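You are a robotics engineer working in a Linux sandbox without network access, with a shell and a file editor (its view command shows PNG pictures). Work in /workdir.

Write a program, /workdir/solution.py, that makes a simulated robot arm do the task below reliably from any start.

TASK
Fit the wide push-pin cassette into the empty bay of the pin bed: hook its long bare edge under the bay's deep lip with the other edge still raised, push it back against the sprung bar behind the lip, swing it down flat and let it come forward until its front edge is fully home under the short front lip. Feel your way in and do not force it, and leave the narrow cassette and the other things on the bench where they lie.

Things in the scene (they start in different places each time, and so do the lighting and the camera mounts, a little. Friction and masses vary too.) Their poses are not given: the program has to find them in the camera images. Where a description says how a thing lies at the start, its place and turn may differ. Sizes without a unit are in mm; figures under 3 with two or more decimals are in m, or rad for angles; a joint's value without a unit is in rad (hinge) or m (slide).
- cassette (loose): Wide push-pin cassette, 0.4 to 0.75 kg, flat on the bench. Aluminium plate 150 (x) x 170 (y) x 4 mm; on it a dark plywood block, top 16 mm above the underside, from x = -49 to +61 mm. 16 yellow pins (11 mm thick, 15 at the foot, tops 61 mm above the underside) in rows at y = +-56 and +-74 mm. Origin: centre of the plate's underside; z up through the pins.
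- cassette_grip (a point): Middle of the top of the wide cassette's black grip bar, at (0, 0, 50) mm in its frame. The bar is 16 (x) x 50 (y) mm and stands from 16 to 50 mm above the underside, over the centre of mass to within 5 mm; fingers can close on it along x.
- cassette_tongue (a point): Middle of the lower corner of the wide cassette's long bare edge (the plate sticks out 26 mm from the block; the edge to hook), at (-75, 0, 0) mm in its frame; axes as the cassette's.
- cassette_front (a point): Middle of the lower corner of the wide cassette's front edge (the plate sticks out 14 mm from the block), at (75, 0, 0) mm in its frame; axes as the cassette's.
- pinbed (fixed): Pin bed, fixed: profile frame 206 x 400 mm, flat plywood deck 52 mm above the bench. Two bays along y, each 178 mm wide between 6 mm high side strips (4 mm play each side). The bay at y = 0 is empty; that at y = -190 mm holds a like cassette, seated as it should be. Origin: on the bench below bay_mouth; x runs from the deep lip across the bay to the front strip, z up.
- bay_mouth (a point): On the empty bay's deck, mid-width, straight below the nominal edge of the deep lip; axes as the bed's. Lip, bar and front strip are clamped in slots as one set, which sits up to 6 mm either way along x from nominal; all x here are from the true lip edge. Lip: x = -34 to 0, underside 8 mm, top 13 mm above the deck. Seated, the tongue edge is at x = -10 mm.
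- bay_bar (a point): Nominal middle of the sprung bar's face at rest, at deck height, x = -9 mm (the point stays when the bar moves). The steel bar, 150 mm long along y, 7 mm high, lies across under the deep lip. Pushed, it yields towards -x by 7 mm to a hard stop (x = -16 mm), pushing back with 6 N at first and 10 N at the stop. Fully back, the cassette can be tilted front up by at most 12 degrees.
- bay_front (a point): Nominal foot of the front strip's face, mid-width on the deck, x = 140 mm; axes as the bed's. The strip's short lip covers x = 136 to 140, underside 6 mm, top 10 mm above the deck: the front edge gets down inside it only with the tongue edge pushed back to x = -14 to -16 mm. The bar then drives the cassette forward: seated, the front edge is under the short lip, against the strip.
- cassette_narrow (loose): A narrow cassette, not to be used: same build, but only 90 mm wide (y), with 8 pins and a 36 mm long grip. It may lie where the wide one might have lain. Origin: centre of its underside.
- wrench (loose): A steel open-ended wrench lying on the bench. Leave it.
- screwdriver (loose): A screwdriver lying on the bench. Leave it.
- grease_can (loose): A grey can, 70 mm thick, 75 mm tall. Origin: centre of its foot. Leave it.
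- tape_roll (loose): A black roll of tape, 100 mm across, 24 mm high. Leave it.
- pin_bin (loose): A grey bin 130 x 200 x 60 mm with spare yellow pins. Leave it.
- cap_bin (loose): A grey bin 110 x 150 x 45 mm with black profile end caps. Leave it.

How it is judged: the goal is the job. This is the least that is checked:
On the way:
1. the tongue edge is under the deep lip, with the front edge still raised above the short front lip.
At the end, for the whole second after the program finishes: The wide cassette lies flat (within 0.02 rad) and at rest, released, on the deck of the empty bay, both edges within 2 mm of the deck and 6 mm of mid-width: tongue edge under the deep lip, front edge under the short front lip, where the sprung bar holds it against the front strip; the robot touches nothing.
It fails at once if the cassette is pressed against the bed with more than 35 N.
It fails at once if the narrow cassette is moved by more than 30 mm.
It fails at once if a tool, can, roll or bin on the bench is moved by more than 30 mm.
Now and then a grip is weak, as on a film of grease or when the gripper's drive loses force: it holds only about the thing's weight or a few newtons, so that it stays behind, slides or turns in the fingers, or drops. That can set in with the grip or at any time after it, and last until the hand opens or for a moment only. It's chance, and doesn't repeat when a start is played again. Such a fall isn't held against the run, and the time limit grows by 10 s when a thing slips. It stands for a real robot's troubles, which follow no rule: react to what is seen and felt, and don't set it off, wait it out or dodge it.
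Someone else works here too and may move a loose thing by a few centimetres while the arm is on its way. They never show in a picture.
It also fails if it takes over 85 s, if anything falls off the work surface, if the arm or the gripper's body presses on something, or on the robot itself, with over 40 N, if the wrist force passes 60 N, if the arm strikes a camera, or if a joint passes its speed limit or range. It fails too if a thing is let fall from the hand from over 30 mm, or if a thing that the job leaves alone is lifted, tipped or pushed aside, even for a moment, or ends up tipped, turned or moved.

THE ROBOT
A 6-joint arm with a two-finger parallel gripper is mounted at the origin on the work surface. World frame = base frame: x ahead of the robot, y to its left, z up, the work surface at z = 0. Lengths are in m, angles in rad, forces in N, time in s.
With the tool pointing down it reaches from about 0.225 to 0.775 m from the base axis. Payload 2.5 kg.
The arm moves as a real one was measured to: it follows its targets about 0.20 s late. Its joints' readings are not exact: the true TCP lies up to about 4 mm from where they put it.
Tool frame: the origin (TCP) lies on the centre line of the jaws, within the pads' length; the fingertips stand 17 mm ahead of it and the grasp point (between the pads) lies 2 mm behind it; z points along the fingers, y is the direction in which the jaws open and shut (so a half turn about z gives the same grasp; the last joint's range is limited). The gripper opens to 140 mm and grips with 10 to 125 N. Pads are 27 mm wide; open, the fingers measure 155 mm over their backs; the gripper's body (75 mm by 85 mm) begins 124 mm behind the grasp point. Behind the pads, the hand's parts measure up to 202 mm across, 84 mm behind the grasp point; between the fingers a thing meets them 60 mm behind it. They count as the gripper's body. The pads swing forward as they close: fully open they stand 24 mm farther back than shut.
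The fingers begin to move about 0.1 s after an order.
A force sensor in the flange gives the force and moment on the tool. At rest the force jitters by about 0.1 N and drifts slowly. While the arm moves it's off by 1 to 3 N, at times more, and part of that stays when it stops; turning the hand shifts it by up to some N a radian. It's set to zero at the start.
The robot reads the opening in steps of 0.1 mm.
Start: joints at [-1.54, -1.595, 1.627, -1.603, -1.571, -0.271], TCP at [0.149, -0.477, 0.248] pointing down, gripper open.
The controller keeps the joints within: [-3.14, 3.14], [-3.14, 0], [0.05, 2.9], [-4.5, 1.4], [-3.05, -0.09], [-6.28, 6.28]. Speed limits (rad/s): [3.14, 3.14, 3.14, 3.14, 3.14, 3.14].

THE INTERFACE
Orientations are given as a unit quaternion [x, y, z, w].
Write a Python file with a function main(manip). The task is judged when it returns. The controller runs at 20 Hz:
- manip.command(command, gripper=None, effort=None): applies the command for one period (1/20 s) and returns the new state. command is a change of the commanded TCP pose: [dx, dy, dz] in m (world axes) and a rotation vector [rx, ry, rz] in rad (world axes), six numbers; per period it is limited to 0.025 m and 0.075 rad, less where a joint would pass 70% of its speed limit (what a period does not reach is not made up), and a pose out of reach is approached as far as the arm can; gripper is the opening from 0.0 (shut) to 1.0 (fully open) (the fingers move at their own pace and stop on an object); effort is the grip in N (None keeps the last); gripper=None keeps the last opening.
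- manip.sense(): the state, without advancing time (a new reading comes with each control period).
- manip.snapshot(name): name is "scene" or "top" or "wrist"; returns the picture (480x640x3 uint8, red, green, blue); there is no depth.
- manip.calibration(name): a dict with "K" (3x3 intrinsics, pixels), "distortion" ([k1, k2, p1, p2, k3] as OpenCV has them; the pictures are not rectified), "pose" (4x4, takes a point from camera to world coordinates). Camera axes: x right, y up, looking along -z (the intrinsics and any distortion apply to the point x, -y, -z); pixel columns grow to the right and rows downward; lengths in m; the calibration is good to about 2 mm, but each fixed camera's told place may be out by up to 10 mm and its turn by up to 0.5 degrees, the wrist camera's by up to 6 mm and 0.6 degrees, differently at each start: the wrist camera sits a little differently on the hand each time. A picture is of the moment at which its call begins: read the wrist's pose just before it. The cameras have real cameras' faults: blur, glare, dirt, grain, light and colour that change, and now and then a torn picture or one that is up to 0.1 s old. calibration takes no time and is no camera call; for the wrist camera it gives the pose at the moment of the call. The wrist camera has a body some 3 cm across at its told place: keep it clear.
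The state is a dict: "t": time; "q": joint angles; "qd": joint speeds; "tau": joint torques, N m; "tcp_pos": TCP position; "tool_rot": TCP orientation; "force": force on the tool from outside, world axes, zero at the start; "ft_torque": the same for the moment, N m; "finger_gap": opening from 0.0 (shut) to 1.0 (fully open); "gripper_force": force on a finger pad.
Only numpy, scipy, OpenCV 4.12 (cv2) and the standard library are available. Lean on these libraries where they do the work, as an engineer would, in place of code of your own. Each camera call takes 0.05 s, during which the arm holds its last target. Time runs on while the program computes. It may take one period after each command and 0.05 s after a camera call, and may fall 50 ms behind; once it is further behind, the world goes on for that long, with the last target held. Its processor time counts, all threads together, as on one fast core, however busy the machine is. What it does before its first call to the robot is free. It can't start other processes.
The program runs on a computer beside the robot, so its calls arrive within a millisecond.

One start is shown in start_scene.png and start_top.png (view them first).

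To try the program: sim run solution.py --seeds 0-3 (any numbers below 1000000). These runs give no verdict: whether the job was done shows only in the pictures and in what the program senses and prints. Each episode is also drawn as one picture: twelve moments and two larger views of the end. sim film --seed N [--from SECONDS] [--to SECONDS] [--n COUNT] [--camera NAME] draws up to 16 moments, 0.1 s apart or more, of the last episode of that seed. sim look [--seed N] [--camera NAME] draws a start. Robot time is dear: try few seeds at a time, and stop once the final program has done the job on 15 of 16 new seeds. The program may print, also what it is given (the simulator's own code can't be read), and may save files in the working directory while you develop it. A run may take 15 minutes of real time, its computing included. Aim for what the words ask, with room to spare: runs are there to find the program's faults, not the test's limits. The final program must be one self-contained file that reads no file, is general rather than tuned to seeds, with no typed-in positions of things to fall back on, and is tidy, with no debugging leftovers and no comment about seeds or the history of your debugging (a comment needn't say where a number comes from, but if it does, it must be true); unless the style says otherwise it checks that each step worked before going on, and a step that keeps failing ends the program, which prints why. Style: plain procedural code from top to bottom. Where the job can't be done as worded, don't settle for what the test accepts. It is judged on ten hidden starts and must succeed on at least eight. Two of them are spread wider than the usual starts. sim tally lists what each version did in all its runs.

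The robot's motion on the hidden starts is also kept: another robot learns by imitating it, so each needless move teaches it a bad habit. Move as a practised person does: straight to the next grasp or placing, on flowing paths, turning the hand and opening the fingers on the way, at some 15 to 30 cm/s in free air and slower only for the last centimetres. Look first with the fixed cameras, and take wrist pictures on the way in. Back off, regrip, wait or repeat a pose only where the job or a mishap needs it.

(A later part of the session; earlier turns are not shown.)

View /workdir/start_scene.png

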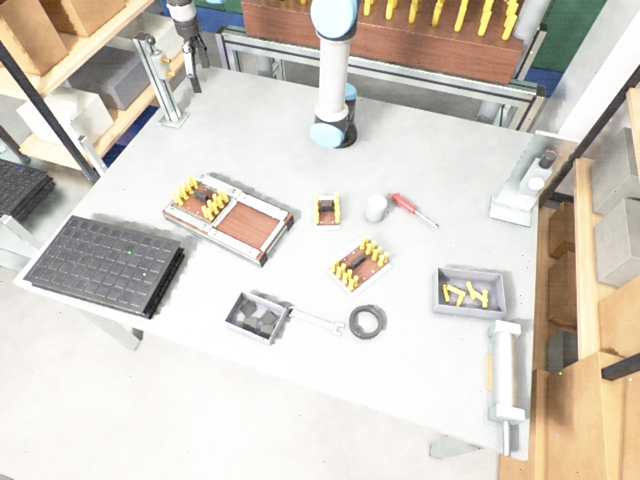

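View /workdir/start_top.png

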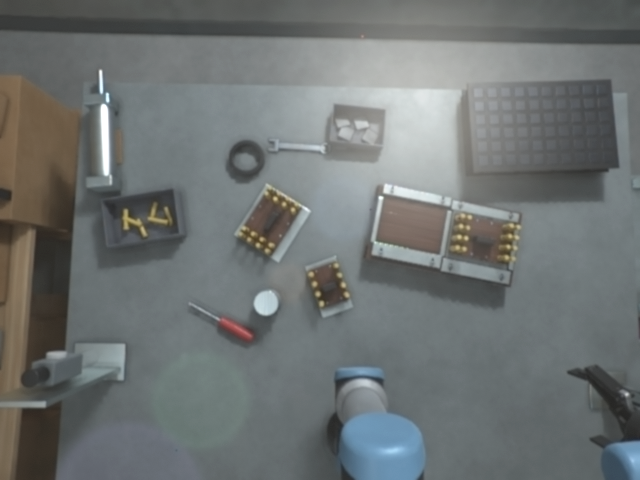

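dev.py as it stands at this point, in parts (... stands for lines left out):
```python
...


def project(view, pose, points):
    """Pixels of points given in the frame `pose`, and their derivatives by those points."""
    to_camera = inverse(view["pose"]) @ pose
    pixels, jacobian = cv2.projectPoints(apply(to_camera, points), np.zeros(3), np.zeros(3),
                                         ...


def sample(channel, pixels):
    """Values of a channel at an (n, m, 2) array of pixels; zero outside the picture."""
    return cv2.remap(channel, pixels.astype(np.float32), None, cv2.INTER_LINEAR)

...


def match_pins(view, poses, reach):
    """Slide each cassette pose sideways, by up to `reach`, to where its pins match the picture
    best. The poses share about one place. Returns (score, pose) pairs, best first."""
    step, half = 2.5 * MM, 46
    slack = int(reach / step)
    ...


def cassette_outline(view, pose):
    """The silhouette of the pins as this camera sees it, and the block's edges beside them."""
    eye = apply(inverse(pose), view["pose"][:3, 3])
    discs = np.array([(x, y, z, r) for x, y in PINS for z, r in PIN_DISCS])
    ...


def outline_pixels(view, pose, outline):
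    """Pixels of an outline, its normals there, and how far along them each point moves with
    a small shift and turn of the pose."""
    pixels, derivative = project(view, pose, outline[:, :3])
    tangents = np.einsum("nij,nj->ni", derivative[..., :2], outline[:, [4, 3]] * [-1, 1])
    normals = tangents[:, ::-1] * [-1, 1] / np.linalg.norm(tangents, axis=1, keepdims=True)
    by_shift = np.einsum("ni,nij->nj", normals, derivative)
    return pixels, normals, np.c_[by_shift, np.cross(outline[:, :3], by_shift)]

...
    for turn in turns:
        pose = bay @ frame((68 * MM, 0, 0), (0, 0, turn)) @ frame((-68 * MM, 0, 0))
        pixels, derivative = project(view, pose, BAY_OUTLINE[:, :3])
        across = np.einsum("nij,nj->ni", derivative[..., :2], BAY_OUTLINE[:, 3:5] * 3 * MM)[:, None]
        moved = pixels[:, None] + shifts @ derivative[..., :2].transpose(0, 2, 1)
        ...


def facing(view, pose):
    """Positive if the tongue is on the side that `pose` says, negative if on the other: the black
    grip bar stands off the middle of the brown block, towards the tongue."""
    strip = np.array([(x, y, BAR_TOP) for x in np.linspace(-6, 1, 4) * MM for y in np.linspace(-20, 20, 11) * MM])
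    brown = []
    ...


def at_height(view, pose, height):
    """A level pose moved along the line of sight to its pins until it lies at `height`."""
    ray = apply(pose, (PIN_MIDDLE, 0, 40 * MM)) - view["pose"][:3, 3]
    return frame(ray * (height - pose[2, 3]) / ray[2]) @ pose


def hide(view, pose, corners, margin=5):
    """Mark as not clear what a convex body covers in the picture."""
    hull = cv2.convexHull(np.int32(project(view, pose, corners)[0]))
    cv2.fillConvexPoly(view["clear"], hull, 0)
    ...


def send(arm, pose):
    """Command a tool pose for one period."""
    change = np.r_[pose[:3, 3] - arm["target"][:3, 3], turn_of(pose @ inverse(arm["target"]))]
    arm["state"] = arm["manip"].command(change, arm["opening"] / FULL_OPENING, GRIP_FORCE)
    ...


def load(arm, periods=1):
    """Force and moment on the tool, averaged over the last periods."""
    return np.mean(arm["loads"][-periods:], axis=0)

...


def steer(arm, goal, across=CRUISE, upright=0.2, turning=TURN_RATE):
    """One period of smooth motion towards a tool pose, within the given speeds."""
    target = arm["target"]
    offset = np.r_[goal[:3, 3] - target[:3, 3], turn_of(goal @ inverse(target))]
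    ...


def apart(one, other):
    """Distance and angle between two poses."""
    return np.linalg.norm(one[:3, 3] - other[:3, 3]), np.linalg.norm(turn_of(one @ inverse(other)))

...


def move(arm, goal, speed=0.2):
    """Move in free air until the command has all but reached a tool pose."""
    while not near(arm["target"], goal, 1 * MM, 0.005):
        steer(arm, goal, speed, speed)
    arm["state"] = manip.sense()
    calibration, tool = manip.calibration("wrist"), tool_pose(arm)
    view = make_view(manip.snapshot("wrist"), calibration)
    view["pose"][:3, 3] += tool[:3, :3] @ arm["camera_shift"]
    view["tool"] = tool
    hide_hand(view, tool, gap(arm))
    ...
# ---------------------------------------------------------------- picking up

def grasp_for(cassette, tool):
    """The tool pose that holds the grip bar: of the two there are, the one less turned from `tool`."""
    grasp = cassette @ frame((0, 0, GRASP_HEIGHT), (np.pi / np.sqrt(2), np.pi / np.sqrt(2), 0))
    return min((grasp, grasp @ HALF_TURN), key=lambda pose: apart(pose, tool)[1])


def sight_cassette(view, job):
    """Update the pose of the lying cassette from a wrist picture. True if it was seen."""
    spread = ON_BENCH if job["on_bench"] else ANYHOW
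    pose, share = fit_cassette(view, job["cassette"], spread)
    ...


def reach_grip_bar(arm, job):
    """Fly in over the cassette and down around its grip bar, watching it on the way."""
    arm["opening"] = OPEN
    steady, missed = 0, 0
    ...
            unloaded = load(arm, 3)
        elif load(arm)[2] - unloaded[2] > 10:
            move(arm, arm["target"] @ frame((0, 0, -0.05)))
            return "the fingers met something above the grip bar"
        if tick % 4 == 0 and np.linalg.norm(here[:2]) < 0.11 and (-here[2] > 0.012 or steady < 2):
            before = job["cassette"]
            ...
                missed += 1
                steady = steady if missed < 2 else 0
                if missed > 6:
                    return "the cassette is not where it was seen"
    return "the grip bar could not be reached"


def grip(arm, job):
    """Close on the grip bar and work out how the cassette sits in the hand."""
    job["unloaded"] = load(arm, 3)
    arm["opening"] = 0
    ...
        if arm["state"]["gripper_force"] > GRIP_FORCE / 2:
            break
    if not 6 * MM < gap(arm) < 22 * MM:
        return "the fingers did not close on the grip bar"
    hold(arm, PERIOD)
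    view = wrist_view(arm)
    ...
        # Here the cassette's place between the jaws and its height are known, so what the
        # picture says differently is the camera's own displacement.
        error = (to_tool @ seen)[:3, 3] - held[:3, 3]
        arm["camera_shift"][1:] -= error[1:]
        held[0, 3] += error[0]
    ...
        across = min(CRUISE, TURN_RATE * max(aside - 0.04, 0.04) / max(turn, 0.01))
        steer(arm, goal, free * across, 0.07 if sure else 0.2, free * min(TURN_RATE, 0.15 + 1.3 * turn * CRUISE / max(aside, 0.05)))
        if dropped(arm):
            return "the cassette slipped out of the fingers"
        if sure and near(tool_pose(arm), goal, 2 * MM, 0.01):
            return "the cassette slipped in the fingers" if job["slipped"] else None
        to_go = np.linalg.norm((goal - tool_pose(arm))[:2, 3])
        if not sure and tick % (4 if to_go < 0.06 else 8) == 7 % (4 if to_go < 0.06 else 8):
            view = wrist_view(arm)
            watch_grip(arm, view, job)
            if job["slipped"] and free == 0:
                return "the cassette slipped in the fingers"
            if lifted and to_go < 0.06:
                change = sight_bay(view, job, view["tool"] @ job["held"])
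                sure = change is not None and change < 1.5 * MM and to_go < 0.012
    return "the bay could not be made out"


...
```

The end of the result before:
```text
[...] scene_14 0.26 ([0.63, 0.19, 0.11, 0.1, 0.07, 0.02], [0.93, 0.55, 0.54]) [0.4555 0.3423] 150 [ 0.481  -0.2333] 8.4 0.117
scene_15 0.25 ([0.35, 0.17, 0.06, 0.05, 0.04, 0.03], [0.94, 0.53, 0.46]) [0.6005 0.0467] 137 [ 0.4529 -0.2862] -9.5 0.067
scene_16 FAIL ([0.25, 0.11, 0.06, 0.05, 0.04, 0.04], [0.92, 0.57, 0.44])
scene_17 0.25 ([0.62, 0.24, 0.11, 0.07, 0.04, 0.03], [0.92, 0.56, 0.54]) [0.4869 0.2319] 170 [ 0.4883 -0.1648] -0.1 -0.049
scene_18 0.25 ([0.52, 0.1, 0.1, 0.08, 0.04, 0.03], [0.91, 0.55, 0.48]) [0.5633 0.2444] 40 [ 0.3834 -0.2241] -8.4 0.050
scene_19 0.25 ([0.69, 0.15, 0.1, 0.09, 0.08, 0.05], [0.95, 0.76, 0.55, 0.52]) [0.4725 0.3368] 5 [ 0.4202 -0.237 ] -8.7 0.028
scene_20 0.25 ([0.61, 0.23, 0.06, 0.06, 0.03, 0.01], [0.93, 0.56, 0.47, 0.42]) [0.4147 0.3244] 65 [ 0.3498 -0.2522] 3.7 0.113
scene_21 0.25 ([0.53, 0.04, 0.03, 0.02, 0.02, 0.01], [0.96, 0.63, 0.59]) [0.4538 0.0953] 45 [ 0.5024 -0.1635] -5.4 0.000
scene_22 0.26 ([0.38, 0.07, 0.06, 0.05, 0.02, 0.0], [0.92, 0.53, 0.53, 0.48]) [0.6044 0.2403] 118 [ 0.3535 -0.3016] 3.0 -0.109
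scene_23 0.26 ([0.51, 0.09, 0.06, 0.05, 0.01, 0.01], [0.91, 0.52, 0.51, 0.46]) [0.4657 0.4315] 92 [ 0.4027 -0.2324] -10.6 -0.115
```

```bash
cd /workdir; cat > src.py <<'E'
"""Fit the wide push-pin cassette into the empty bay of the pin bed.

A fixed camera finds the cassette and the bay roughly, and the wrist camera refines both on the
way in. The fitting is done by feel: tongue down on the deck, back under the deep lip to the
bar's hard stop, front edge down, forward with the bar. After a mishap the cassette is let go,
found again and taken up from wherever it lies.

Poses are 4x4 matrices. Each step of the job returns None if it worked, or else what went wrong.
"""
import cv2
import numpy as np
from scipy.spatial.distance import cdist
from scipy.spatial.transform import Rotation

cv2.setNumThreads(1)
MM = 0.001

# The cassette, in its own frame.
PINS = np.array([(x, y) for x in (-36, -8, 20, 48) for y in (-74, -56, 56, 74)]) * MM
PIN_MIDDLE = 6 * MM            # pins and block are symmetric about this x
PIN_DISCS = np.array([(61, 5.5), (48, 5.5), (35, 5.5), (22, 7.5), (16, 7.5)]) * MM  # height, radius
PLATE_TOP, BLOCK_TOP, BAR_TOP, PIN_TOP = 4 * MM, 16 * MM, 50 * MM, 61 * MM
HALF_LENGTH = 75 * MM
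TYPICAL_WEIGHT = 5.6

# The bay: origin on the deck below the true lip edge, axes as the bed's.
DECK = 52 * MM
BAY_PITCH = 190 * MM
SEATED_X, STOP_X = -10 * MM, -16 * MM   # the tongue edge when seated, and with the bar fully back

# Places of the cassette in the bay: where the middle of its tongue is, and how it is turned.
X, Y, Z, ROLL, TILT, YAW = range(6)
HOOK_TILT = 0.12
RESTING_TILT = 0.07            # tongue on the deck, front edge on top of the short lip
OVER_BAY = (18 * MM, 0, 36 * MM, 0, HOOK_TILT, 0)
BEFORE_LIP = (7 * MM, 0, 5 * MM, 0, HOOK_TILT, 0)

# The robot.
PERIOD = 0.05
FULL_OPENING, OPEN = 140 * MM, 56 * MM
GRIP_FORCE = 100.0
GRASP_HEIGHT = 39 * MM         # TCP above the cassette's underside: fingertips 6 mm off the block
CRUISE, TURN_RATE = 0.28, 1.2
CLUTTER_TOP = 80 * MM          # the can, the tallest loose thing, with a margin
ARM_GIVE = 0.1 * MM            # how far the joints yield to a newton
PUSH_GIVE = 0.2 * MM           # the same for arm and fingers together, pushing on the tongue
STOP_FORCE = 14.0              # more than the sprung bar and friction can account for
ATTEMPTS = 4
LATEST_ATTEMPT = 68.0          # seconds; one begun later could not be finished in time

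# How far a thing may be from where it is thought to be: shift and turn, in its own axes.
ON_BENCH = (0.01, 0.01, 0.01, 0.002, 0.002, 0.1)
ANYHOW = (0.01, 0.01, 0.01, 0.1, 0.1, 0.1)
IN_HAND = (0.002, 0.005, 0.005, 0.03, 0.004, 0.02)
ON_DECK = (0.01, 0.01, 0.0003, 0.001, 0.001, 0.05)

# Kinds of edge: pin against the block, pin against anything else, metal against wood.
PIN_EDGE, FREE_PIN_EDGE, METAL_EDGE = range(3)


# ---------------------------------------------------------------- geometry

def frame(position=(0, 0, 0), turn=(0, 0, 0)):
    """A pose from a position and a rotation vector."""
    pose = np.eye(4)
    pose[:3, :3] = cv2.Rodrigues(np.array(turn, float))[0]
    pose[:3, 3] = position
    return pose


def inverse(pose):
    return np.linalg.inv(pose)


def apply(pose, points):
    return np.asarray(points) @ pose[:3, :3].T + pose[:3, 3]


def turn_of(pose):
    return Rotation.from_matrix(pose[:3, :3]).as_rotvec()


def yaw_of(pose):
    return np.arctan2(pose[1, 0], pose[0, 0])


def levelled(pose, height):
    return frame((pose[0, 3], pose[1, 3], height), (0, 0, yaw_of(pose)))


def apart(one, other):
    """Distance and angle between two poses."""
    return np.linalg.norm(one[:3, 3] - other[:3, 3]), np.linalg.norm(turn_of(one @ inverse(other)))


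def near(one, other, distance, angle):
    return all(np.less(apart(one, other), (distance, angle)))


def box(xs, ys, zs):
    """The corners of a box given in mm."""
    return np.array([(x, y, z) for x in xs for y in ys for z in zs]) * MM


def corners(cassette):
    return apply(cassette, box((-75, 75), (-85, 85), (0,)))


def displacement(one, other):
    """How far the corners of a cassette move, at most, from one pose to the other."""
    return np.linalg.norm(corners(one) - corners(other), axis=1).max()


def in_bay(bay, place):
    """The pose of a cassette at a place in the bay."""
    turn = Rotation.from_euler("xyz", (place[ROLL], -place[TILT], place[YAW])).as_rotvec()
    return bay @ frame(place[:3], turn) @ frame((HALF_LENGTH, 0, 0))


def place_of(bay, cassette):
    """The place in the bay of a cassette at a pose."""
    pose = inverse(bay) @ cassette @ frame((-HALF_LENGTH, 0, 0))
    return np.r_[pose[:3, 3], Rotation.from_matrix(pose[:3, :3]).as_euler("xyz") * [1, -1, 1]]


HALF_TURN = frame(turn=(0, 0, np.pi))
OTHER_WAY = frame((2 * PIN_MIDDLE, 0, 0)) @ HALF_TURN   # leaves pins and block where they are


# ---------------------------------------------------------------- pictures

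def make_view(image, calibration):
    """A picture split into colour channels, with its camera (in OpenCV's axes)."""
    colours = image[::8, ::8].reshape(-1, 3) + 1.0
    grey = np.median(colours / colours.mean(1, keepdims=True), axis=0)
    smooth = cv2.GaussianBlur(image.astype(np.float32), (5, 5), 0.9)
    red, green, blue = (channel / float(gain) for channel, gain in zip(cv2.split(smooth), grey))
    return {"K": np.asarray(calibration["K"], float),
            "distortion": np.asarray(calibration["distortion"], float),
            "pose": calibration["pose"] @ np.diag([1.0, -1.0, -1.0, 1.0]),
            "yellow": np.minimum(red, green) - blue,
            "light": 60 * np.log(blue + 20),
            "brown": (red - blue) / (red + blue + 20),
            "clear": np.ones(image.shape[:2], np.float32)}


def project(view, pose, points):
    """Pixels of points given in the frame `pose`, and their derivatives by those points."""
    to_camera = inverse(view["pose"]) @ pose
    pixels, jacobian = cv2.projectPoints(apply(to_camera, points), np.zeros(3), np.zeros(3),
                                         view["K"], view["distortion"])
    return pixels[:, 0], jacobian[:, 3:6].reshape(-1, 2, 3) @ to_camera[:3, :3]


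def sample(channel, pixels):
    """Values of a channel at an (n, m, 2) array of pixels; zero outside the picture."""
    return cv2.remap(channel, pixels.astype(np.float32), None, cv2.INTER_LINEAR)


def hide(view, pose, points, margin=5):
    """Mark as not clear what a convex body covers in the picture."""
    hull = cv2.convexHull(np.int32(project(view, pose, points)[0]))
    cv2.fillConvexPoly(view["clear"], hull, 0)
    cv2.polylines(view["clear"], [hull], True, 0, margin)


def hide_hand(view, tool, opening):
    pad = opening / MM / 2
    finger = box((-14, 14), (pad - 1, pad + 9), (15, -55))
    linkage = np.vstack([box((-14, 14), (pad - 2, pad + 15), (-50,)),
                         box((-14, 14), (pad + 32,), (-72,)),
                         box((-14, 14), (0.5 * pad, 62), (-145,))])
    for side in (-1, 1):
        hide(view, tool, finger * [1, side, 1])
        hide(view, tool, linkage * [1, side, 1])
    hide(view, tool, box((5, 14), (-40, 40), (-135, -145)))


def yellow_map(view, middle, cells, step):
    """Yellowness on the level square of (2 * cells + 1)^2 cells around `middle`, scaled by the
    yellowest thing nearby so that glare and shade matter little."""
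    to_camera = inverse(view["pose"]) @ frame(middle - [cells * step, cells * step, 0])
    homography = to_camera[:3, [0, 1, 3]] * [step, step, 1]
    pixels = cv2.initUndistortRectifyMap(view["K"], view["distortion"], inverse(homography),
                                         np.eye(3), (2 * cells + 1,) * 2, cv2.CV_32FC2)[0]
    yellow = sample(view["yellow"], pixels)
    window = (int(0.03 / step) | 1,) * 2
    nearby = cv2.blur(cv2.dilate(yellow, np.ones(window)), window)
    return np.clip((yellow - 6) / np.maximum(nearby, 30), 0, 1)


def best_first(matches):
    return sorted(matches, key=lambda match: -match[0])


def match_pins(view, poses, reach):
    """Slide each cassette pose sideways, by up to `reach`, to where its pins match the picture
    best. The poses share about one place. Returns (score, pose) pairs, best first."""
    step, half = 2.5 * MM, 46
    slack = int(reach / step)
    eye = view["pose"][:3, 3]
    pin_axes = np.array([[(x, y, BLOCK_TOP + 6 * MM), (x, y, PIN_TOP)] for x, y in PINS])
    middle = np.mean([apply(pose, (PIN_MIDDLE, 0, 40 * MM)) for pose in poses], axis=0)
    yellow = yellow_map(view, middle, half + slack, step)
    matches = []
    for pose in poses:
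        rays = apply(pose, pin_axes) - eye
        stretch = (middle[2] - eye[2]) / rays[..., 2:]
        cells = (eye + rays * stretch - middle)[..., :2] / step + half
        template = np.zeros((2 * half + 1, 2 * half + 1), np.uint8)
        cv2.polylines(template, np.int32(cells * 16), False, 255, 4, cv2.LINE_AA, 4)
        template = cv2.GaussianBlur(template.astype(np.float32), (5, 5), 1.0)
        _, score, _, where = cv2.minMaxLoc(cv2.matchTemplate(yellow, template, cv2.TM_CCOEFF_NORMED))
        shift = (np.array(where) - slack) * step / stretch.mean()
        matches.append((score, frame((*shift, 0)) @ pose))
    return best_first(matches)


def settle_pins(view, pose):
    """The best (score, pose) close to a rough match."""
    turns = [pose @ frame(turn=(0, 0, yaw)) for yaw in np.linspace(-0.08, 0.08, 5)]
    return match_pins(view, turns, 15 * MM)[0]


def straight_edges(edges, spacing):
    """An outline from level edges (start, end, height in mm) that have metal on their left.
    An outline has a row per point: x, y, z, the direction (x, y) out of the metal or pin, kind."""
    rows = []
    for start, end, height in edges:
        start, end = np.array(start) * MM, np.array(end) * MM
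        length = np.linalg.norm(end - start)
        along = (end - start) / length
        for point in np.linspace(start, end, int(length / spacing)):
            rows.append((*point, height * MM, along[1], -along[0], METAL_EDGE))
    return np.array(rows)


BAY_OUTLINE = straight_edges([
    ((0, -86), (0, 86), 13), ((-34, 86), (-34, -86), 13),            # deep lip
    ((-4, 94), (-30, 94), 13), ((-30, -94), (-4, -94), 13),
    ((136, 86), (136, -86), 10),                                     # short lip
    ((16, 89), (114, 89), 6), ((114, 101), (16, 101), 6),            # side strips
    ((114, -89), (16, -89), 6), ((16, -101), (114, -101), 6)], 4 * MM)
BLOCK_OUTLINE = straight_edges([((-49, -78), (-49, 78), 16), ((61, 78), (61, -78), 16)], 3 * MM)


def cassette_outline(view, pose):
    """The silhouette of the pins as this camera sees it, and the block's edges beside them."""
    eye = apply(inverse(pose), view["pose"][:3, 3])
    discs = np.array([(x, y, z, radius) for x, y in PINS for z, radius in PIN_DISCS])
    angles = np.linspace(0, 2 * np.pi, 12, endpoint=False)
    outward = np.tile(np.c_[np.cos(angles), np.sin(angles)], (len(discs), 1))
    rims = np.repeat(discs, len(angles), axis=0)
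    rims = np.c_[rims[:, :2] + outward * rims[:, 3:], rims[:, 2], outward, np.full(len(rims), PIN_EDGE)]

    def stretch(points):
        return (eye[2] - BLOCK_TOP) / (eye[2] - points[:, 2])

    def on_block(points):
        return eye[:2] + (points[:, :2] - eye[:2]) * stretch(points)[:, None]

    def clearance(outline, offset):
        spots = on_block(outline) + offset * outline[:, 3:5]
        return (cdist(spots, on_block(discs)) - discs[:, 3] * stretch(discs)).min(1)

    rims = rims[clearance(rims, 0) > -0.1 * MM]
    rims = rims[clearance(rims, 3 * MM) > 2 * MM]
    backdrop = on_block(rims) + 2 * MM * rims[:, 3:5]
    rims[(abs(backdrop - [PIN_MIDDLE, 0]) > [55 * MM, 82 * MM]).any(1), 5] = FREE_PIN_EDGE
    block = BLOCK_OUTLINE.copy()
    side_in_view = (eye[0] - block[:, 0]) * block[:, 3] < 0
    block[side_in_view, 2] = PLATE_TOP
    return np.vstack([rims, block[clearance(block, 0) > 3 * MM]])


def outline_pixels(view, pose, outline):
    """Pixels of an outline, its normals there, and how far along them each point moves with
    a small shift and turn of the pose."""
    pixels, derivative = project(view, pose, outline[:, :3])
    tangents = np.einsum("nij,nj->ni", derivative[..., :2], outline[:, [4, 3]] * [-1, 1])
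    normals = tangents[:, ::-1] * [-1, 1] / np.linalg.norm(tangents, axis=1, keepdims=True)
    by_shift = np.einsum("ni,nij->nj", normals, derivative)
    return pixels, normals, np.c_[by_shift, np.cross(outline[:, :3], by_shift)]


def find_edges(view, pixels, normals, kind, reach):
    """Per outline point: the offset along its normal of the picture's edge, whether the point
    is in clear view, and whether there is an edge at all."""
    offsets = np.arange(-reach - 2, reach + 2.1, 0.5)
    probes = pixels[:, None] + offsets[:, None] * normals[:, None]
    profile = np.where(kind[:, None] == METAL_EDGE, sample(view["light"], probes), sample(view["yellow"], probes))
    fall, offsets = np.maximum(profile[:, :-4] - profile[:, 4:], 0), offsets[2:-2]
    peak = np.argmax(fall * np.exp(-0.3 * (offsets / reach) ** 2), axis=1)
    strength = fall[np.arange(len(fall)), peak]
    crest = np.maximum(fall - 0.6 * strength[:, None], 0) * (abs(offsets - offsets[peak, None]) < 2.6)
    seen = sample(view["clear"], probes).min(1) > 0.99
    return (crest * offsets).sum(1) / (crest.sum(1) + 1e-9), seen, seen & (strength > 5)


def fit_outline(view, outline, start, spread, reaches=(7, 4, 3)):
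    """Fit a pose, within `spread` of `start`, to the edges in the picture. Bright areas bleed
    outwards, so a width for that is fitted too, per kind of edge. Returns the pose, which
    outline points are in view, and which of them lie on an edge."""
    kind = outline[:, 5].astype(int)
    prior = np.diag(1 / np.r_[spread, np.ones(3)])
    unknowns = np.zeros(9)
    for reach in reaches:
        pixels, normals, motion = outline_pixels(view, start @ frame(unknowns[:3], unknowns[3:6]), outline)
        motion = np.c_[motion, np.eye(3)[kind]]
        error, seen, found = find_edges(view, pixels + normals * unknowns[6 + kind, None], normals, kind, reach)
        change = np.zeros(9)
        for tolerance in (reach, reach / 2, 1.0, 0.7):
            weight = found / np.hypot(1, (error - motion @ change) / tolerance)
            change = np.linalg.lstsq(np.vstack([motion * weight[:, None], prior]),
                                     np.r_[error * weight, -prior @ unknowns], rcond=None)[0]
        unknowns += change
    agree = found & (abs(error - motion @ change) < 1.5)
    view["dbg"] = (pixels, normals, error, seen, agree, unknowns)  # DEV
    return start @ frame(unknowns[:3], unknowns[3:6]), seen, agree


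def fit_cassette(view, start, spread):
    """The share of the cassette's visible outline that the picture bears out, and the fitted pose."""
    pose, seen, agree = fit_outline(view, cassette_outline(view, start), start, spread)
    return agree.sum() / max(seen.sum(), 130), pose


def match_bay(view, bay, reach, turns):
    """The best (score, pose) near `bay`, by how well its metal edges stand out."""
    shifts = np.mgrid[-reach:reach + 1e-6:2 * MM, -reach:reach + 1e-6:2 * MM].reshape(2, -1).T
    matches = []
    for turn in turns:
        pose = bay @ frame((68 * MM, 0, 0), (0, 0, turn)) @ frame((-68 * MM, 0, 0))
        pixels, derivative = project(view, pose, BAY_OUTLINE[:, :3])
        across = np.einsum("nij,nj->ni", derivative[..., :2], BAY_OUTLINE[:, 3:5] * 3 * MM)[:, None]
        moved = pixels[:, None] + shifts @ derivative[..., :2].transpose(0, 2, 1)
        fall = sample(view["light"], moved - across) - sample(view["light"], moved + across)
        seen = sample(view["clear"], moved - across) * sample(view["clear"], moved + across) > 0.99
        scores = (np.clip(fall / 30, -1, 1) * seen).mean(0)
        matches.append((scores.max(), pose @ frame((*shifts[scores.argmax()], 0))))
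    return best_first(matches)[0]


def facing(view, pose):
    """Positive if the tongue is on the side that `pose` says, negative if on the other: the black
    grip bar stands off the middle of the brown block, towards the tongue."""
    strip = box(np.linspace(-6, 1, 4), np.linspace(-20, 20, 11), (BAR_TOP / MM,))
    this, other = (np.median(sample(view["brown"], project(view, way, strip)[0][None]))
                   for way in (pose, pose @ OTHER_WAY))
    return other - this


def find_cassettes(view):
    """Rough poses of the likeliest wide cassettes within the arm's reach, best first."""
    step, cells = 5 * MM, 180
    middle = np.array([0, 0, 0.06])
    xs, ys = np.meshgrid(*[step * np.arange(-cells, cells + 1)] * 2)
    in_reach = (np.hypot(xs, ys) > 0.2) & (np.hypot(xs, ys) < 0.87) & (xs > 0.1)
    disc = cv2.getStructuringElement(cv2.MORPH_ELLIPSE, (39, 39)).astype(np.float32)
    amount = cv2.filter2D(np.float32(yellow_map(view, middle, cells, step) > 0.4) * in_reach, -1, disc)
    matches = []
    for _ in range(5):
        _, most, _, (column, row) = cv2.minMaxLoc(amount)
        if most < 15:
            break
        cv2.circle(amount, (column, row), 27, 0, -1)
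        position = (xs[row, column], ys[row, column], DECK / 2)
        poses = [frame(position, (0, 0, yaw)) @ frame((-PIN_MIDDLE, 0, 0))
                 for yaw in np.linspace(0, np.pi, 24, endpoint=False)]
        matches.append(match_pins(view, poses, 60 * MM)[0])
    return [pose for score, pose in best_first(matches) if score > 0.35]


def at_height(view, pose, height):
    """A level pose moved along the line of sight to its pins until it lies at `height`."""
    ray = apply(pose, (PIN_MIDDLE, 0, 40 * MM)) - view["pose"][:3, 3]
    return frame(ray * (height - pose[2, 3]) / ray[2]) @ pose


def survey(view):
    """The loose wide cassette and the empty bay in a fixed camera's picture, or None.
    The bay is known by the seated cassette beside it."""
    cassettes = find_cassettes(view)
    if len(cassettes) < 2:
        return None
    bays = []
    for pose in cassettes[:3]:
        seated = settle_pins(view, at_height(view, pose, DECK))[1]
        for way in (seated, seated @ OTHER_WAY):
            beside = way @ frame((-HALF_LENGTH - SEATED_X, BAY_PITCH, 0))
            bays.append(match_bay(view, beside, 16 * MM, (-0.04, 0, 0.04)))
    bay_score, bay = best_first(bays)[0]
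    bay = levelled(fit_outline(view, BAY_OUTLINE, bay, ON_DECK, (2, 2))[0], DECK)
    bed_middle = apply(bay, (0.06, -BAY_PITCH / 2, 0))
    loose = best_first(settle_pins(view, at_height(view, pose, 0)) for pose in cassettes
                       if np.linalg.norm(pose[:2, 3] - bed_middle[:2]) > 0.19)
    LOG('survey', bay_score, [round(l[0], 2) for l in loose])  # DEV
    if bay_score < 0.35 or not loose or loose[0][0] < 0.65:
        return None
    cassette = loose[0][1]
    return cassette if facing(view, cassette) > 0 else cassette @ OTHER_WAY, bay


# ---------------------------------------------------------------- the arm

def tool_pose(arm):
    state = arm["state"]
    return frame(state["tcp_pos"], Rotation.from_quat(state["tool_rot"]).as_rotvec())


def send(arm, pose):
    """Command a tool pose for one period."""
    change = np.r_[pose[:3, 3] - arm["target"][:3, 3], turn_of(pose @ inverse(arm["target"]))]
    arm["state"] = arm["manip"].command(change, arm["opening"] / FULL_OPENING, GRIP_FORCE)
    arm["target"], arm["velocity"] = pose, change / PERIOD
    arm["loads"].append(np.r_[arm["state"]["force"], arm["state"]["ft_torque"]])


def hold(arm, seconds):
    for _ in range(round(seconds / PERIOD)):
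        send(arm, arm["target"])


def load(arm, periods=1):
    """Force and moment on the tool, averaged over the last periods."""
    return np.mean(arm["loads"][-periods:], axis=0)


def gap(arm):
    return arm["state"]["finger_gap"] * FULL_OPENING


def capped(vector, most):
    return vector * min(1.0, most / (np.linalg.norm(vector) + 1e-12))


def stop_short(arm):
    """Take back the lead that the command has over the arm, which has run into something."""
    lead = tool_pose(arm)[:3, 3] - arm["target"][:3, 3]
    send(arm, frame(capped(lead + [0, 0, 1 * MM], 20 * MM)) @ arm["target"])
    arm["velocity"] = np.zeros(6)


def steer(arm, goal, across=CRUISE, upright=0.2, turning=TURN_RATE):
    """One period of smooth motion towards a tool pose, within the given speeds."""
    target = arm["target"]
    offset = np.r_[goal[:3, 3] - target[:3, 3], turn_of(goal @ inverse(target))]
    velocity = arm["velocity"].copy()
    for axes, top, braking in ((slice(0, 2), across, 0.4), (slice(2, 3), upright, 0.45), (slice(3, 6), turning, 2.0)):
        top = min(top, np.sqrt(2 * braking * np.linalg.norm(offset[axes])))
        velocity[axes] += capped(capped(offset[axes] / 0.1, top) - velocity[axes], 1.6 * braking * PERIOD)
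    pose = frame(turn=velocity[3:] * PERIOD) @ target
    pose[:3, 3] = target[:3, 3] + velocity[:3] * PERIOD
    send(arm, pose)


def turning_for(turn, distance):
    """A turning speed that has the hand round a little before it arrives."""
    return min(TURN_RATE, 0.2 + 1.3 * turn * CRUISE / max(distance, 0.05))


def move(arm, goal):
    """Move in free air until the command has all but reached a tool pose."""
    while not near(arm["target"], goal, 1 * MM, 0.005):
        steer(arm, goal)


def wrist_view(arm):
    manip = arm["manip"]
    arm["state"] = manip.sense()
    calibration, tool = manip.calibration("wrist"), tool_pose(arm)
    view = make_view(manip.snapshot("wrist"), calibration)
    view["pose"][:3, 3] += tool[:3, :3] @ arm["camera_shift"]
    view["tool"] = tool
    hide_hand(view, tool, gap(arm))
    return view


# ---------------------------------------------------------------- picking up

def grasp_for(cassette, tool):
    """The tool pose that holds the grip bar: of the two there are, the one less turned from `tool`."""
    grasp = cassette @ frame((0, 0, GRASP_HEIGHT), (np.pi / np.sqrt(2), np.pi / np.sqrt(2), 0))
    return min((grasp, grasp @ HALF_TURN), key=lambda pose: apart(pose, tool)[1])


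def sight_cassette(view, job):
    """Update the pose of the lying cassette from a wrist picture. True if it was seen."""
    spread = ON_BENCH if job["on_bench"] else ANYHOW
    share, pose = fit_cassette(view, job["cassette"], spread)
    if share < 0.75:
        turns = [job["cassette"] @ frame(turn=(0, 0, yaw)) for yaw in np.linspace(-0.4, 0.4, 9)]
        rough = settle_pins(view, match_pins(view, turns, 70 * MM)[0][1])[1]
        share, pose = best_first([(share, pose), fit_cassette(view, rough, spread)])[0]
    LOG('sight', share, show(pose), facing(view, pose))  # DEV
    if share < 0.55:
        return False
    job["facing"] += facing(view, pose)
    if job["facing"] < 0:
        pose, job["facing"] = pose @ OTHER_WAY, -job["facing"]
    job["cassette"] = levelled(pose, 0) if job["on_bench"] else pose
    return True


def reach_grip_bar(arm, job):
    """Fly in over the cassette and down around its grip bar, watching it on the way."""
    arm["opening"] = OPEN
    sightings, misses, unloaded = 0, 0, None
    for tick in range(250):
        grasp = grasp_for(job["cassette"], arm["target"])
        offset = apply(inverse(grasp), arm["target"][:3, 3])
        aside, height, turn = np.linalg.norm(offset[:2]), -offset[2], apart(grasp, arm["target"])[1]
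        # A funnel over the bar: the fingers sink between the pins only when lined up and sure,
        # and rise out of them before going anywhere else.
        above = np.interp(aside + 0.05 * turn, (0.006, 0.014, 0.05, 0.3), (0, 0.055, 0.1, 0.21))
        if sightings < 2:
            above = max(above, min(0.07, height))
        if height < 0.05 < above:
            steer(arm, arm["target"] @ frame((0, 0, -0.06)))
        else:
            steer(arm, grasp @ frame((0, 0, -above)), turning=turning_for(turn, aside),
                  upright=np.interp(max(height, above), (0.01, 0.08), (0.07, 0.2)))

        offset = apply(inverse(grasp), tool_pose(arm)[:3, 3])
        aside, height = np.linalg.norm(offset[:2]), -offset[2]
        if sightings >= 2 and near(tool_pose(arm), grasp, 2.5 * MM, 0.01):
            return None
        if height > 0.06 or unloaded is None:
            unloaded = load(arm, 3)
        elif load(arm)[2] - unloaded[2] > 8:
            stop_short(arm)
            move(arm, arm["target"] @ frame((0, 0, -0.05)))
            return "the fingers met something above the grip bar"
        if tick % 4 == 0 and aside < 0.11 and (height > 0.012 or sightings < 2):
            before = job["cassette"]
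            if sight_cassette(wrist_view(arm), job):
                moved = apart(grasp_for(before, grasp), grasp_for(job["cassette"], grasp))[0]
                sightings, misses = (sightings + 1 if moved < 6 * MM else 1), 0
            else:
                sightings, misses = (sightings if misses == 0 else 0), misses + 1
                if misses > 5:
                    return "the cassette is not where it was seen"
    return "the grip bar could not be reached"


def between_jaws(held):
    """A pose in the tool frame, squared up and centred as the jaws do to the grip bar."""
    jaws = np.array([0, np.sign(held[1, 0]), 0])
    squaring = frame(turn=np.cross(held[:3, 0], jaws))
    return frame(held[:3, 3] * [1, 0, 1], turn_of(squaring @ held))


def grip(arm, job):
    """Close on the grip bar and work out how the cassette sits in the hand."""
    job["unloaded"] = load(arm, 3)
    arm["opening"] = 0
    grasp = grasp_for(job["cassette"], arm["target"])
    for _ in range(12):
        steer(arm, grasp)
        if arm["state"]["gripper_force"] > GRIP_FORCE / 2:
            break
    hold(arm, PERIOD)
    if not 6 * MM < gap(arm) < 22 * MM:
        return "the fingers did not close on the grip bar"
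    view = wrist_view(arm)
    held = between_jaws(inverse(view["tool"]) @ job["cassette"])
    share, pose = fit_cassette(view, view["tool"] @ held, ON_BENCH if job["on_bench"] else IN_HAND)
    seen = inverse(view["tool"]) @ pose
    LOG('grip', share, show(held), show(seen), gap(arm))  # DEV
    if share > 0.55 and job["on_bench"]:
        # The cassette's place between the jaws and its height are known here, so where the
        # picture differs, it is the camera that is displaced.
        error = seen[:3, 3] - held[:3, 3]
        arm["camera_shift"][1:] -= error[1:]
        held[0, 3] += error[0]
    elif share > 0.55:
        held = between_jaws(seen)
    job.update(held=held, gripped=held, yaws=[], cassette=view["tool"] @ held)
    if lies_in_bay(job, 25 * MM):
        sight_bay(view, job)
    return None


# ---------------------------------------------------------------- carrying

def lies_in_bay(job, slack):
    """Whether the cassette lies square in the bay, tongue on the deck, give or take `slack`."""
    place = place_of(job["bay"], job["cassette"])
    return (STOP_X - 3 * MM - slack < place[X] < 20 * MM + slack and abs(place[Y]) < 5.5 * MM + slack
            and place[Z] < 4.5 * MM + slack and abs(place[YAW]) < 0.06 and place[TILT] < 0.14)


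def dropped(arm):
    return gap(arm) < 4 * MM


def grip_weak(arm):
    return arm["state"]["gripper_force"] < GRIP_FORCE / 3


def watch_grip(view, job):
    """Follow the cassette in the fingers with a wrist picture. Returns how far it has slipped."""
    expected = view["tool"] @ job["held"]
    fits = [fit_cassette(view, expected, IN_HAND)]
    if fits[0][0] < 0.7:
        slips = [expected @ frame((0, 0, GRASP_HEIGHT - sag), (roll, 0, 0)) @ frame((0, 0, -GRASP_HEIGHT))
                 for roll in np.linspace(-0.3, 0.3, 7) for sag in (0, 8 * MM, 16 * MM)]
        fits += [fit_cassette(view, rough, IN_HAND) for _, rough in match_pins(view, slips, 8 * MM)[:2]]
    share, pose = best_first(fits)[0]
    held = inverse(view["tool"]) @ pose
    LOG('watch', share, show(inverse(job['gripped']) @ held))  # DEV
    if share > 0.55:
        job["yaws"].append(yaw_of(inverse(job["gripped"]) @ held))
        unmoved = job["gripped"] @ frame(turn=(0, 0, np.median(job["yaws"])))
        job["held"] = unmoved if displacement(held, unmoved) < 2.5 * MM else held
    return displacement(job["held"], job["gripped"])


def sight_bay(view, job):
    """Update the bay's pose from a wrist picture taken with the cassette in hand.
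    Returns how far it changed, or infinity if it was not seen."""
    cassette = view["tool"] @ job["held"]
    hide(view, cassette, box((-75, 75), (-85, 85), (0, 4)), 2)
    hide(view, cassette, box((-49, 61), (-82, 82), (4, 61)), 2)
    rough = match_bay(view, job["bay"], 26 * MM, (0,))[1]
    bay, seen, agree = fit_outline(view, BAY_OUTLINE, rough, ON_DECK)
    lips = BAY_OUTLINE[:, 4] == 0
    LOG('bay', seen.sum(), (agree & lips).sum(), (agree & ~lips).sum(), show(bay))  # DEV
    if (agree & lips).sum() < 22 or (agree & ~lips).sum() < 6 or agree.sum() < 0.55 * seen.sum():
        return np.inf
    before, job["bay"] = job["bay"], levelled(bay, DECK)
    return displacement(before, job["bay"])


def carry(arm, job):
    """Lift the cassette clear of its surroundings and take it over the bay."""
    clear = max(CLUTTER_TOP, corners(job["cassette"])[:, 2].max())
    lifted, next_picture = False, 5
    for tick in range(200):
        cassette = arm["target"] @ job["held"]
        free = 1.0 if lifted else np.clip((corners(cassette)[:, 2].min() - clear) / (12 * MM), 0, 1)
        lifted = free == 1.0
        goal = in_bay(job["bay"], OVER_BAY)
        aside, turn = np.linalg.norm((goal - cassette)[:2, 3]), apart(goal, cassette)[1]
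        if not lifted:
            goal[2, 3] = cassette[2, 3] + clear + 0.035 - corners(cassette)[:, 2].min()
        else:
            goal[2, 3] = np.interp(aside + 0.1 * turn, (0.02, 0.15), (goal[2, 3], clear + 0.035))
        # The turning is to be done before the corners come near the other cassette's pins.
        across = min(CRUISE, TURN_RATE * max(aside - 0.04, 0.04) / max(turn, 0.01))
        goal = goal @ inverse(job["held"])
        steer(arm, goal, free * across, turning=free * turning_for(turn, aside))
        if free > 0:
            job["cassette"] = tool_pose(arm) @ job["held"]
            job["set_down"] = in_bay(job["bay"], BEFORE_LIP[:2] + (0, 0, RESTING_TILT, 0))
        else:
            job["set_down"] = job["cassette"]
        if dropped(arm):
            return "the cassette slipped out of the fingers"
        if free == 0 and grip_weak(arm):
            return "the grip is too weak to lift with"
        if tick >= next_picture:
            view = wrist_view(arm)
            to_go = np.linalg.norm((goal - view["tool"])[:2, 3])
            next_picture = tick + (4 if to_go < 0.13 or not lifted else 8)
            if watch_grip(view, job) > 6 * MM and free == 0:
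                return "the cassette slipped as it was lifted"
            if lifted and to_go < 0.06 and sight_bay(view, job) < 1.5 * MM and to_go < 0.012:
                return None
    return "the bay could not be made out"


# ---------------------------------------------------------------- fitting in

def contact(arm, job):
    """The force of the bed on the held cassette in bay axes, and its moment about the upright."""
    change = load(arm) - job["tare"]
    return change[:3] @ job["bay"][:3, :3], change[5]


def felt_place(arm, job):
    return place_of(job["bay"], tool_pose(arm) @ job["held"])


def feel(arm, job, x=0.0, z=0.0, tilt=0.0, yaw=0.0):
    """Change the held cassette's place in the bay for one period, at the given rates."""
    job["place"] += np.array([x, 0, z, 0, tilt, yaw]) * PERIOD
    send(arm, in_bay(job["bay"], job["place"]) @ inverse(job["held"]))
    FEEL(arm, job)  # DEV
    return contact(arm, job)


def beyond(value, low, high):
    """By how much a value lies outside a band."""
    return value - np.clip(value, low, high)


def lower_tongue(arm, job):
    """Bring the tongue down before the deep lip until it touches the deck."""
    job["tare"] = load(arm, 4)
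    for tick in range(150):
        height = place_of(job["bay"], arm["target"] @ job["held"])[Z]
        goal = in_bay(job["bay"], BEFORE_LIP[:2] + (-8 * MM,) + BEFORE_LIP[3:]) @ inverse(job["held"])
        steer(arm, goal, 0.05, np.interp(height, (BEFORE_LIP[Z], 30 * MM), (0.009, 0.07)), 0.3)
        if dropped(arm):
            return "the cassette slipped out of the fingers"
        force, place = contact(arm, job)[0], felt_place(arm, job)
        if force[2] > (3 if place[Z] < 10 * MM else 6):
            break
        if force[2] < 1.5:
            job["tare"] += 0.15 * (load(arm) - job["tare"])
        if height < -7 * MM:
            return "the tongue did not meet the deck"
        if tick % 5 == 2 and height > 10 * MM:
            watch_grip(wrist_view(arm), job)
    stop_short(arm)
    LOG('touch', force.round(1), (place * 1e3).round(1))  # DEV
    slip = watch_grip(wrist_view(arm), job)
    touched = place_of(job["bay"], arm["target"] @ job["held"])
    LOG('touched', (touched * 1e3).round(1), slip)  # DEV
    if grip_weak(arm) or slip > 14 * MM or abs(touched[ROLL]) > 0.02:
        return "the cassette slipped in the fingers"
    if touched[Z] > 7 * MM:
        return "the tongue came down on something above the deck"
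    job["place"] = touched
    job["place"][Z] += force[2] * ARM_GIVE - 0.5 * MM
    return None


def raise_front(arm, job):
    """With the cassette gripped where it lies in the bay, ease it off the deck and the short lip."""
    job["tare"] = job["unloaded"] - [0, 0, TYPICAL_WEIGHT, 0, 0, 0]
    job["place"] = place = place_of(job["bay"], arm["target"] @ job["held"])
    place[Z] += 1 * MM
    on_lip = place[TILT] > RESTING_TILT / 2
    while on_lip and place[TILT] < HOOK_TILT:
        if feel(arm, job, tilt=0.1)[0][2] < -10:
            return "the cassette is caught in the bay"
    return None


def push_back(arm, job):
    """Slide the tongue under the deep lip and push the sprung bar to its hard stop."""
    place = job["place"]
    force, moment = contact(arm, job)
    while force[0] < STOP_FORCE:
        if dropped(arm) or grip_weak(arm):
            return "the grip gave way"
        if place[X] < STOP_X - 9 * MM:
            return "the bar's hard stop was not felt"
        if -5 * MM < felt_place(arm, job)[X] < 3 * MM and force[0] < 3:
            job["tare"][:2] += 0.2 * (load(arm) - job["tare"])[:2]
        # Slow down as the force grows; give way to the deck, the lip and a bar met askew.
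        place[Y] *= 0.9
        force, moment = feel(arm, job, x=-np.interp(force[0], (2, 7, STOP_FORCE), (15 * MM, 8 * MM, 4 * MM)),
                             z=0.3 * MM * beyond(force[2], -2.5, 3.5), yaw=0.03 * beyond(moment, -0.1, 0.1))
    LOG('stop', force.round(1), (felt_place(arm, job) * 1e3).round(1))  # DEV
    if felt_place(arm, job)[X] > STOP_X + 3 * MM:
        return "the tongue was stopped short of the bar's hard stop"
    place[X] += 0.8 * MM
    return None


def swing_down(arm, job):
    """Pivot about the tongue, keeping the bar at its stop, until the front edge meets the deck."""
    place = job["place"]
    force, moment = contact(arm, job)
    level = force[2]
    while force[2] < level + 3 and place[TILT] > -0.045:
        if dropped(arm) or grip_weak(arm):
            return "the grip gave way"
        level += 0.2 * (force[2] - level)
        force, moment = feel(arm, job, x=0.4 * MM * beyond(force[0], STOP_FORCE - 1.5, STOP_FORCE + 1.5),
                             tilt=-np.interp(place[TILT], (-0.01, 0.01, 0.06, 0.1), (0.03, 0.06, 0.06, 0.1)),
                             yaw=0.03 * beyond(moment, -0.1, 0.1))
    place[TILT] += 0.007
    job["tare"][2] += level
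    feel(arm, job)
    LOG('swung', force.round(1), level, (felt_place(arm, job) * 1e3).round(1))  # DEV
    if felt_place(arm, job)[TILT] > 0.02:
        return "the front edge came down on the short lip"
    return None


def come_forward(arm, job):
    """Go with the bar as it drives the front edge home under the short lip."""
    place = job["place"]
    home = place[X] + SEATED_X - STOP_X + (STOP_FORCE - 7) * PUSH_GIVE
    force = contact(arm, job)[0]
    while place[X] < home and force[0] > -3:
        force = feel(arm, job, x=10 * MM, tilt=0.008 + 0.002 * (force[2] - 2))[0]
    for _ in range(3):
        feel(arm, job)
    return None


def release_and_check(arm, job):
    """Open the fingers, rise clear of the pins and see that the cassette is seated."""
    arm["opening"] = OPEN
    hold(arm, 0.2)
    move(arm, frame((0, 0, 0.07)) @ arm["target"])
    hold(arm, 0.2)
    job.update(cassette=in_bay(job["bay"], (SEATED_X, 0, 0, 0, 0, 0)), on_bench=False, facing=np.inf)
    for _ in range(3):
        if sight_cassette(wrist_view(arm), job) and seated(job):
            return None
    return "the cassette is not seated"


def seated(job):
    place = place_of(job["bay"], job["cassette"])
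    LOG('seated?', (place * 1e3).round(1))  # DEV
    return (lies_in_bay(job, 0) and abs(place[X] - SEATED_X) < 2.5 * MM
            and abs(place[TILT]) < 0.025 and abs(place[ROLL]) < 0.025)


def fit_cassette_in(arm, job):
    """The whole job, from wherever the cassette lies."""
    job["set_down"] = None
    trouble = reach_grip_bar(arm, job) or grip(arm, job)
    if trouble:
        return trouble
    trouble = raise_front(arm, job) if lies_in_bay(job, 0) else carry(arm, job) or lower_tongue(arm, job)
    if trouble:
        return trouble
    job["set_down"] = None
    return push_back(arm, job) or swing_down(arm, job) or come_forward(arm, job) or release_and_check(arm, job)


# ---------------------------------------------------------------- after a mishap

def set_down(arm, job):
    """Lower the held cassette to job["set_down"], until the hand no longer bears its weight."""
    floor = corners(job["set_down"])[:, 2].min()
    for tick in range(100):
        height = corners(arm["target"] @ job["held"])[:, 2].min() - floor
        bearing = load(arm)[2] - job["unloaded"][2]
        if dropped(arm) or height < -5 * MM or bearing > (-1 if height < 15 * MM else 6):
            break
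        goal = frame((0, 0, -7 * MM)) @ job["set_down"] @ inverse(job["held"])
        steer(arm, goal, 0.05, np.interp(height, (6 * MM, 40 * MM), (0.012, 0.1)), 0.5)
        if tick % 5 == 4 and height > 10 * MM:
            watch_grip(wrist_view(arm), job)
    stop_short(arm)


def search_cassette(view, job, reach):
    """Look for the cassette around where it was last known, however it has come to lie."""
    last, neighbour = job["cassette"], apply(job["bay"], (SEATED_X + HALF_LENGTH, -BAY_PITCH, 0))
    matches = []
    for height in (0.015, 0.055):
        poses = [levelled(last, height) @ frame(turn=(0, 0, yaw)) @ frame(turn=(roll, pitch, 0))
                 for yaw in np.linspace(-1.5, 1.5, 21) for roll in (-0.3, 0, 0.3) for pitch in (-0.3, 0, 0.3)]
        matches += match_pins(view, poses, reach)
    matches = [match for match in best_first(matches) if np.linalg.norm(match[1][:2, 3] - neighbour[:2]) > 0.06]
    fits = [(0, last)]
    for _, pose in matches[:8]:
        for _ in range(3):
            share, pose = fit_cassette(view, pose, ANYHOW)
        fits.append((share, pose))
    share, pose = best_first(fits)[0]
    LOG('search', [round(m[0], 2) for m in matches[:8]], [round(float(f[0]), 2) for f in fits], show(pose))  # DEV
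    if share > 0.6:
        job.update(cassette=pose, facing=0)
    return share > 0.6


def let_go_and_find(arm, job):
    """Let go of the cassette without dropping it, and find how it lies. True if it was found."""
    if arm["opening"] == 0 and job["held"] is not None and not dropped(arm):
        if job["set_down"] is not None:
            set_down(arm, job)
        job["cassette"] = tool_pose(arm) @ job["held"]
    arm["opening"] = OPEN
    job.update(held=None, on_bench=False)
    for _ in range(8):
        steer(arm, arm["target"], 0, 0, 0)
    found = sight_cassette(wrist_view(arm), job)
    for height, reach in ((0.22, 0.1), (0.32, 0.16)):
        if not found:
            goal = grasp_for(levelled(job["cassette"], height - GRASP_HEIGHT), arm["target"])
            while arm["target"][2, 3] < 0.17:
                steer(arm, goal, across=0, turning=0)
            move(arm, goal)
            hold(arm, 0.25)
            found = search_cassette(wrist_view(arm), job, reach)
    job["on_bench"] = found and abs(corners(job["cassette"])[:, 2]).max() < 6 * MM
    return found


# ---------------------------------------------------------------- the job

def main(manip):
    arm = {"manip": manip, "state": manip.sense(), "velocity": np.zeros(6), "opening": FULL_OPENING,
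           "loads": [], "camera_shift": np.zeros(3)}
    arm["target"] = tool_pose(arm)
    wrist_view(arm)  # DEV

    for camera in ("top", "scene") * 3:
        found = survey(make_view(manip.snapshot(camera), manip.calibration(camera)))
        if found:
            break
    else:
        print("Stopped: the fixed cameras do not show both the wide cassette and the empty bay.")
        return
    job = {"cassette": found[0], "bay": found[1], "on_bench": True, "facing": 0, "held": None}
    LOG(show(found[0]), show(found[1]))  # DEV

    for _ in range(ATTEMPTS):
        trouble = fit_cassette_in(arm, job)
        if not trouble:
            print("The cassette is seated.")
            return
        print(f"Mishap at {arm['state']['t']:.1f} s: {trouble}.")
        if not let_go_and_find(arm, job):
            trouble = "the cassette could not be found again"
            break
        if arm["state"]["t"] > LATEST_ATTEMPT:
            break
    move(arm, arm["target"] @ frame((0, 0, -0.07)))
    print(f"Stopped: {trouble}.")
E
python3 - <<'E'
s=open('/workdir/harness_tail.py').read()
a=s.index('def FEEL');b=s.index('_print=')
s=s[:a]+"def FEEL(arm,job):\n    f,m=contact(arm,job);_D['feel'].append((arm['state']['t'],job['place'].copy(),felt_place(arm,job),f,np.array([0,0,m]),(load(arm)-job['tare'])[3:]@job['bay'][:3,:3]))\n"+s[b:]
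open('/workdir/harness_tail.py','w').write(s)
E
cat > mk.sh <<'E'
grep -v '# DEV$' src.py > solution.py; cat src.py harness_tail.py > dev.py
E
sh mk.sh; sim run dev.py --seeds 1-4; ls r
```

```text
seed 1: ran (18.94 s, 0.19 s of it while the program computed)
  peaks (forces smoothed over 0.04 s; joint_speed as a share of its limit): {'wrist_N': 16.39, 'joint_speed': 0.53}
  printed:
    [17.6] The cassette is seated.
    saved r/003_56f5.pkl
seed 2: ran (19.85 s, 0.2 s of it while the program computed)
  peaks (forces smoothed over 0.04 s; joint_speed as a share of its limit): {'wrist_N': 15.91, 'joint_speed': 0.4}; upsets: ['cassette was moved 19 mm at 3.4 s']
  printed:
    [18.5] The cassette is seated.
    saved r/004_66ed.pkl
seed 3: ran (17.39 s, 0.19 s of it while the program computed)
  peaks (forces smoothed over 0.04 s; joint_speed as a share of its limit): {'wrist_N': 17.56, 'joint_speed': 0.25}; upsets: ['cassette was moved 25 mm at 2.3 s']
  printed:
    [16.0] The cassette is seated.
    saved r/001_7f65.pkl
seed 4: ran (19.09 s, 0.24 s of it while the program computed)
  peaks (forces smoothed over 0.04 s; joint_speed as a share of its limit): {'wrist_N': 17.76, 'joint_speed': 0.35}
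  printed:
    [17.7] The cassette is seated.
    saved r/002_37be.pkl
seed 1 drawn, picture: /workdir/pics/film_7_1.png
seed 2 drawn, picture: /workdir/pics/film_7_2.png
seed 3 drawn, picture: /workdir/pics/film_7_3.png
seed 4 drawn, picture: /workdir/pics/film_7_4.png
4 run
000_3277.pkl
001_7f65.pkl
002_37be.pkl
003_56f5.pkl
004_66ed.pkl
```

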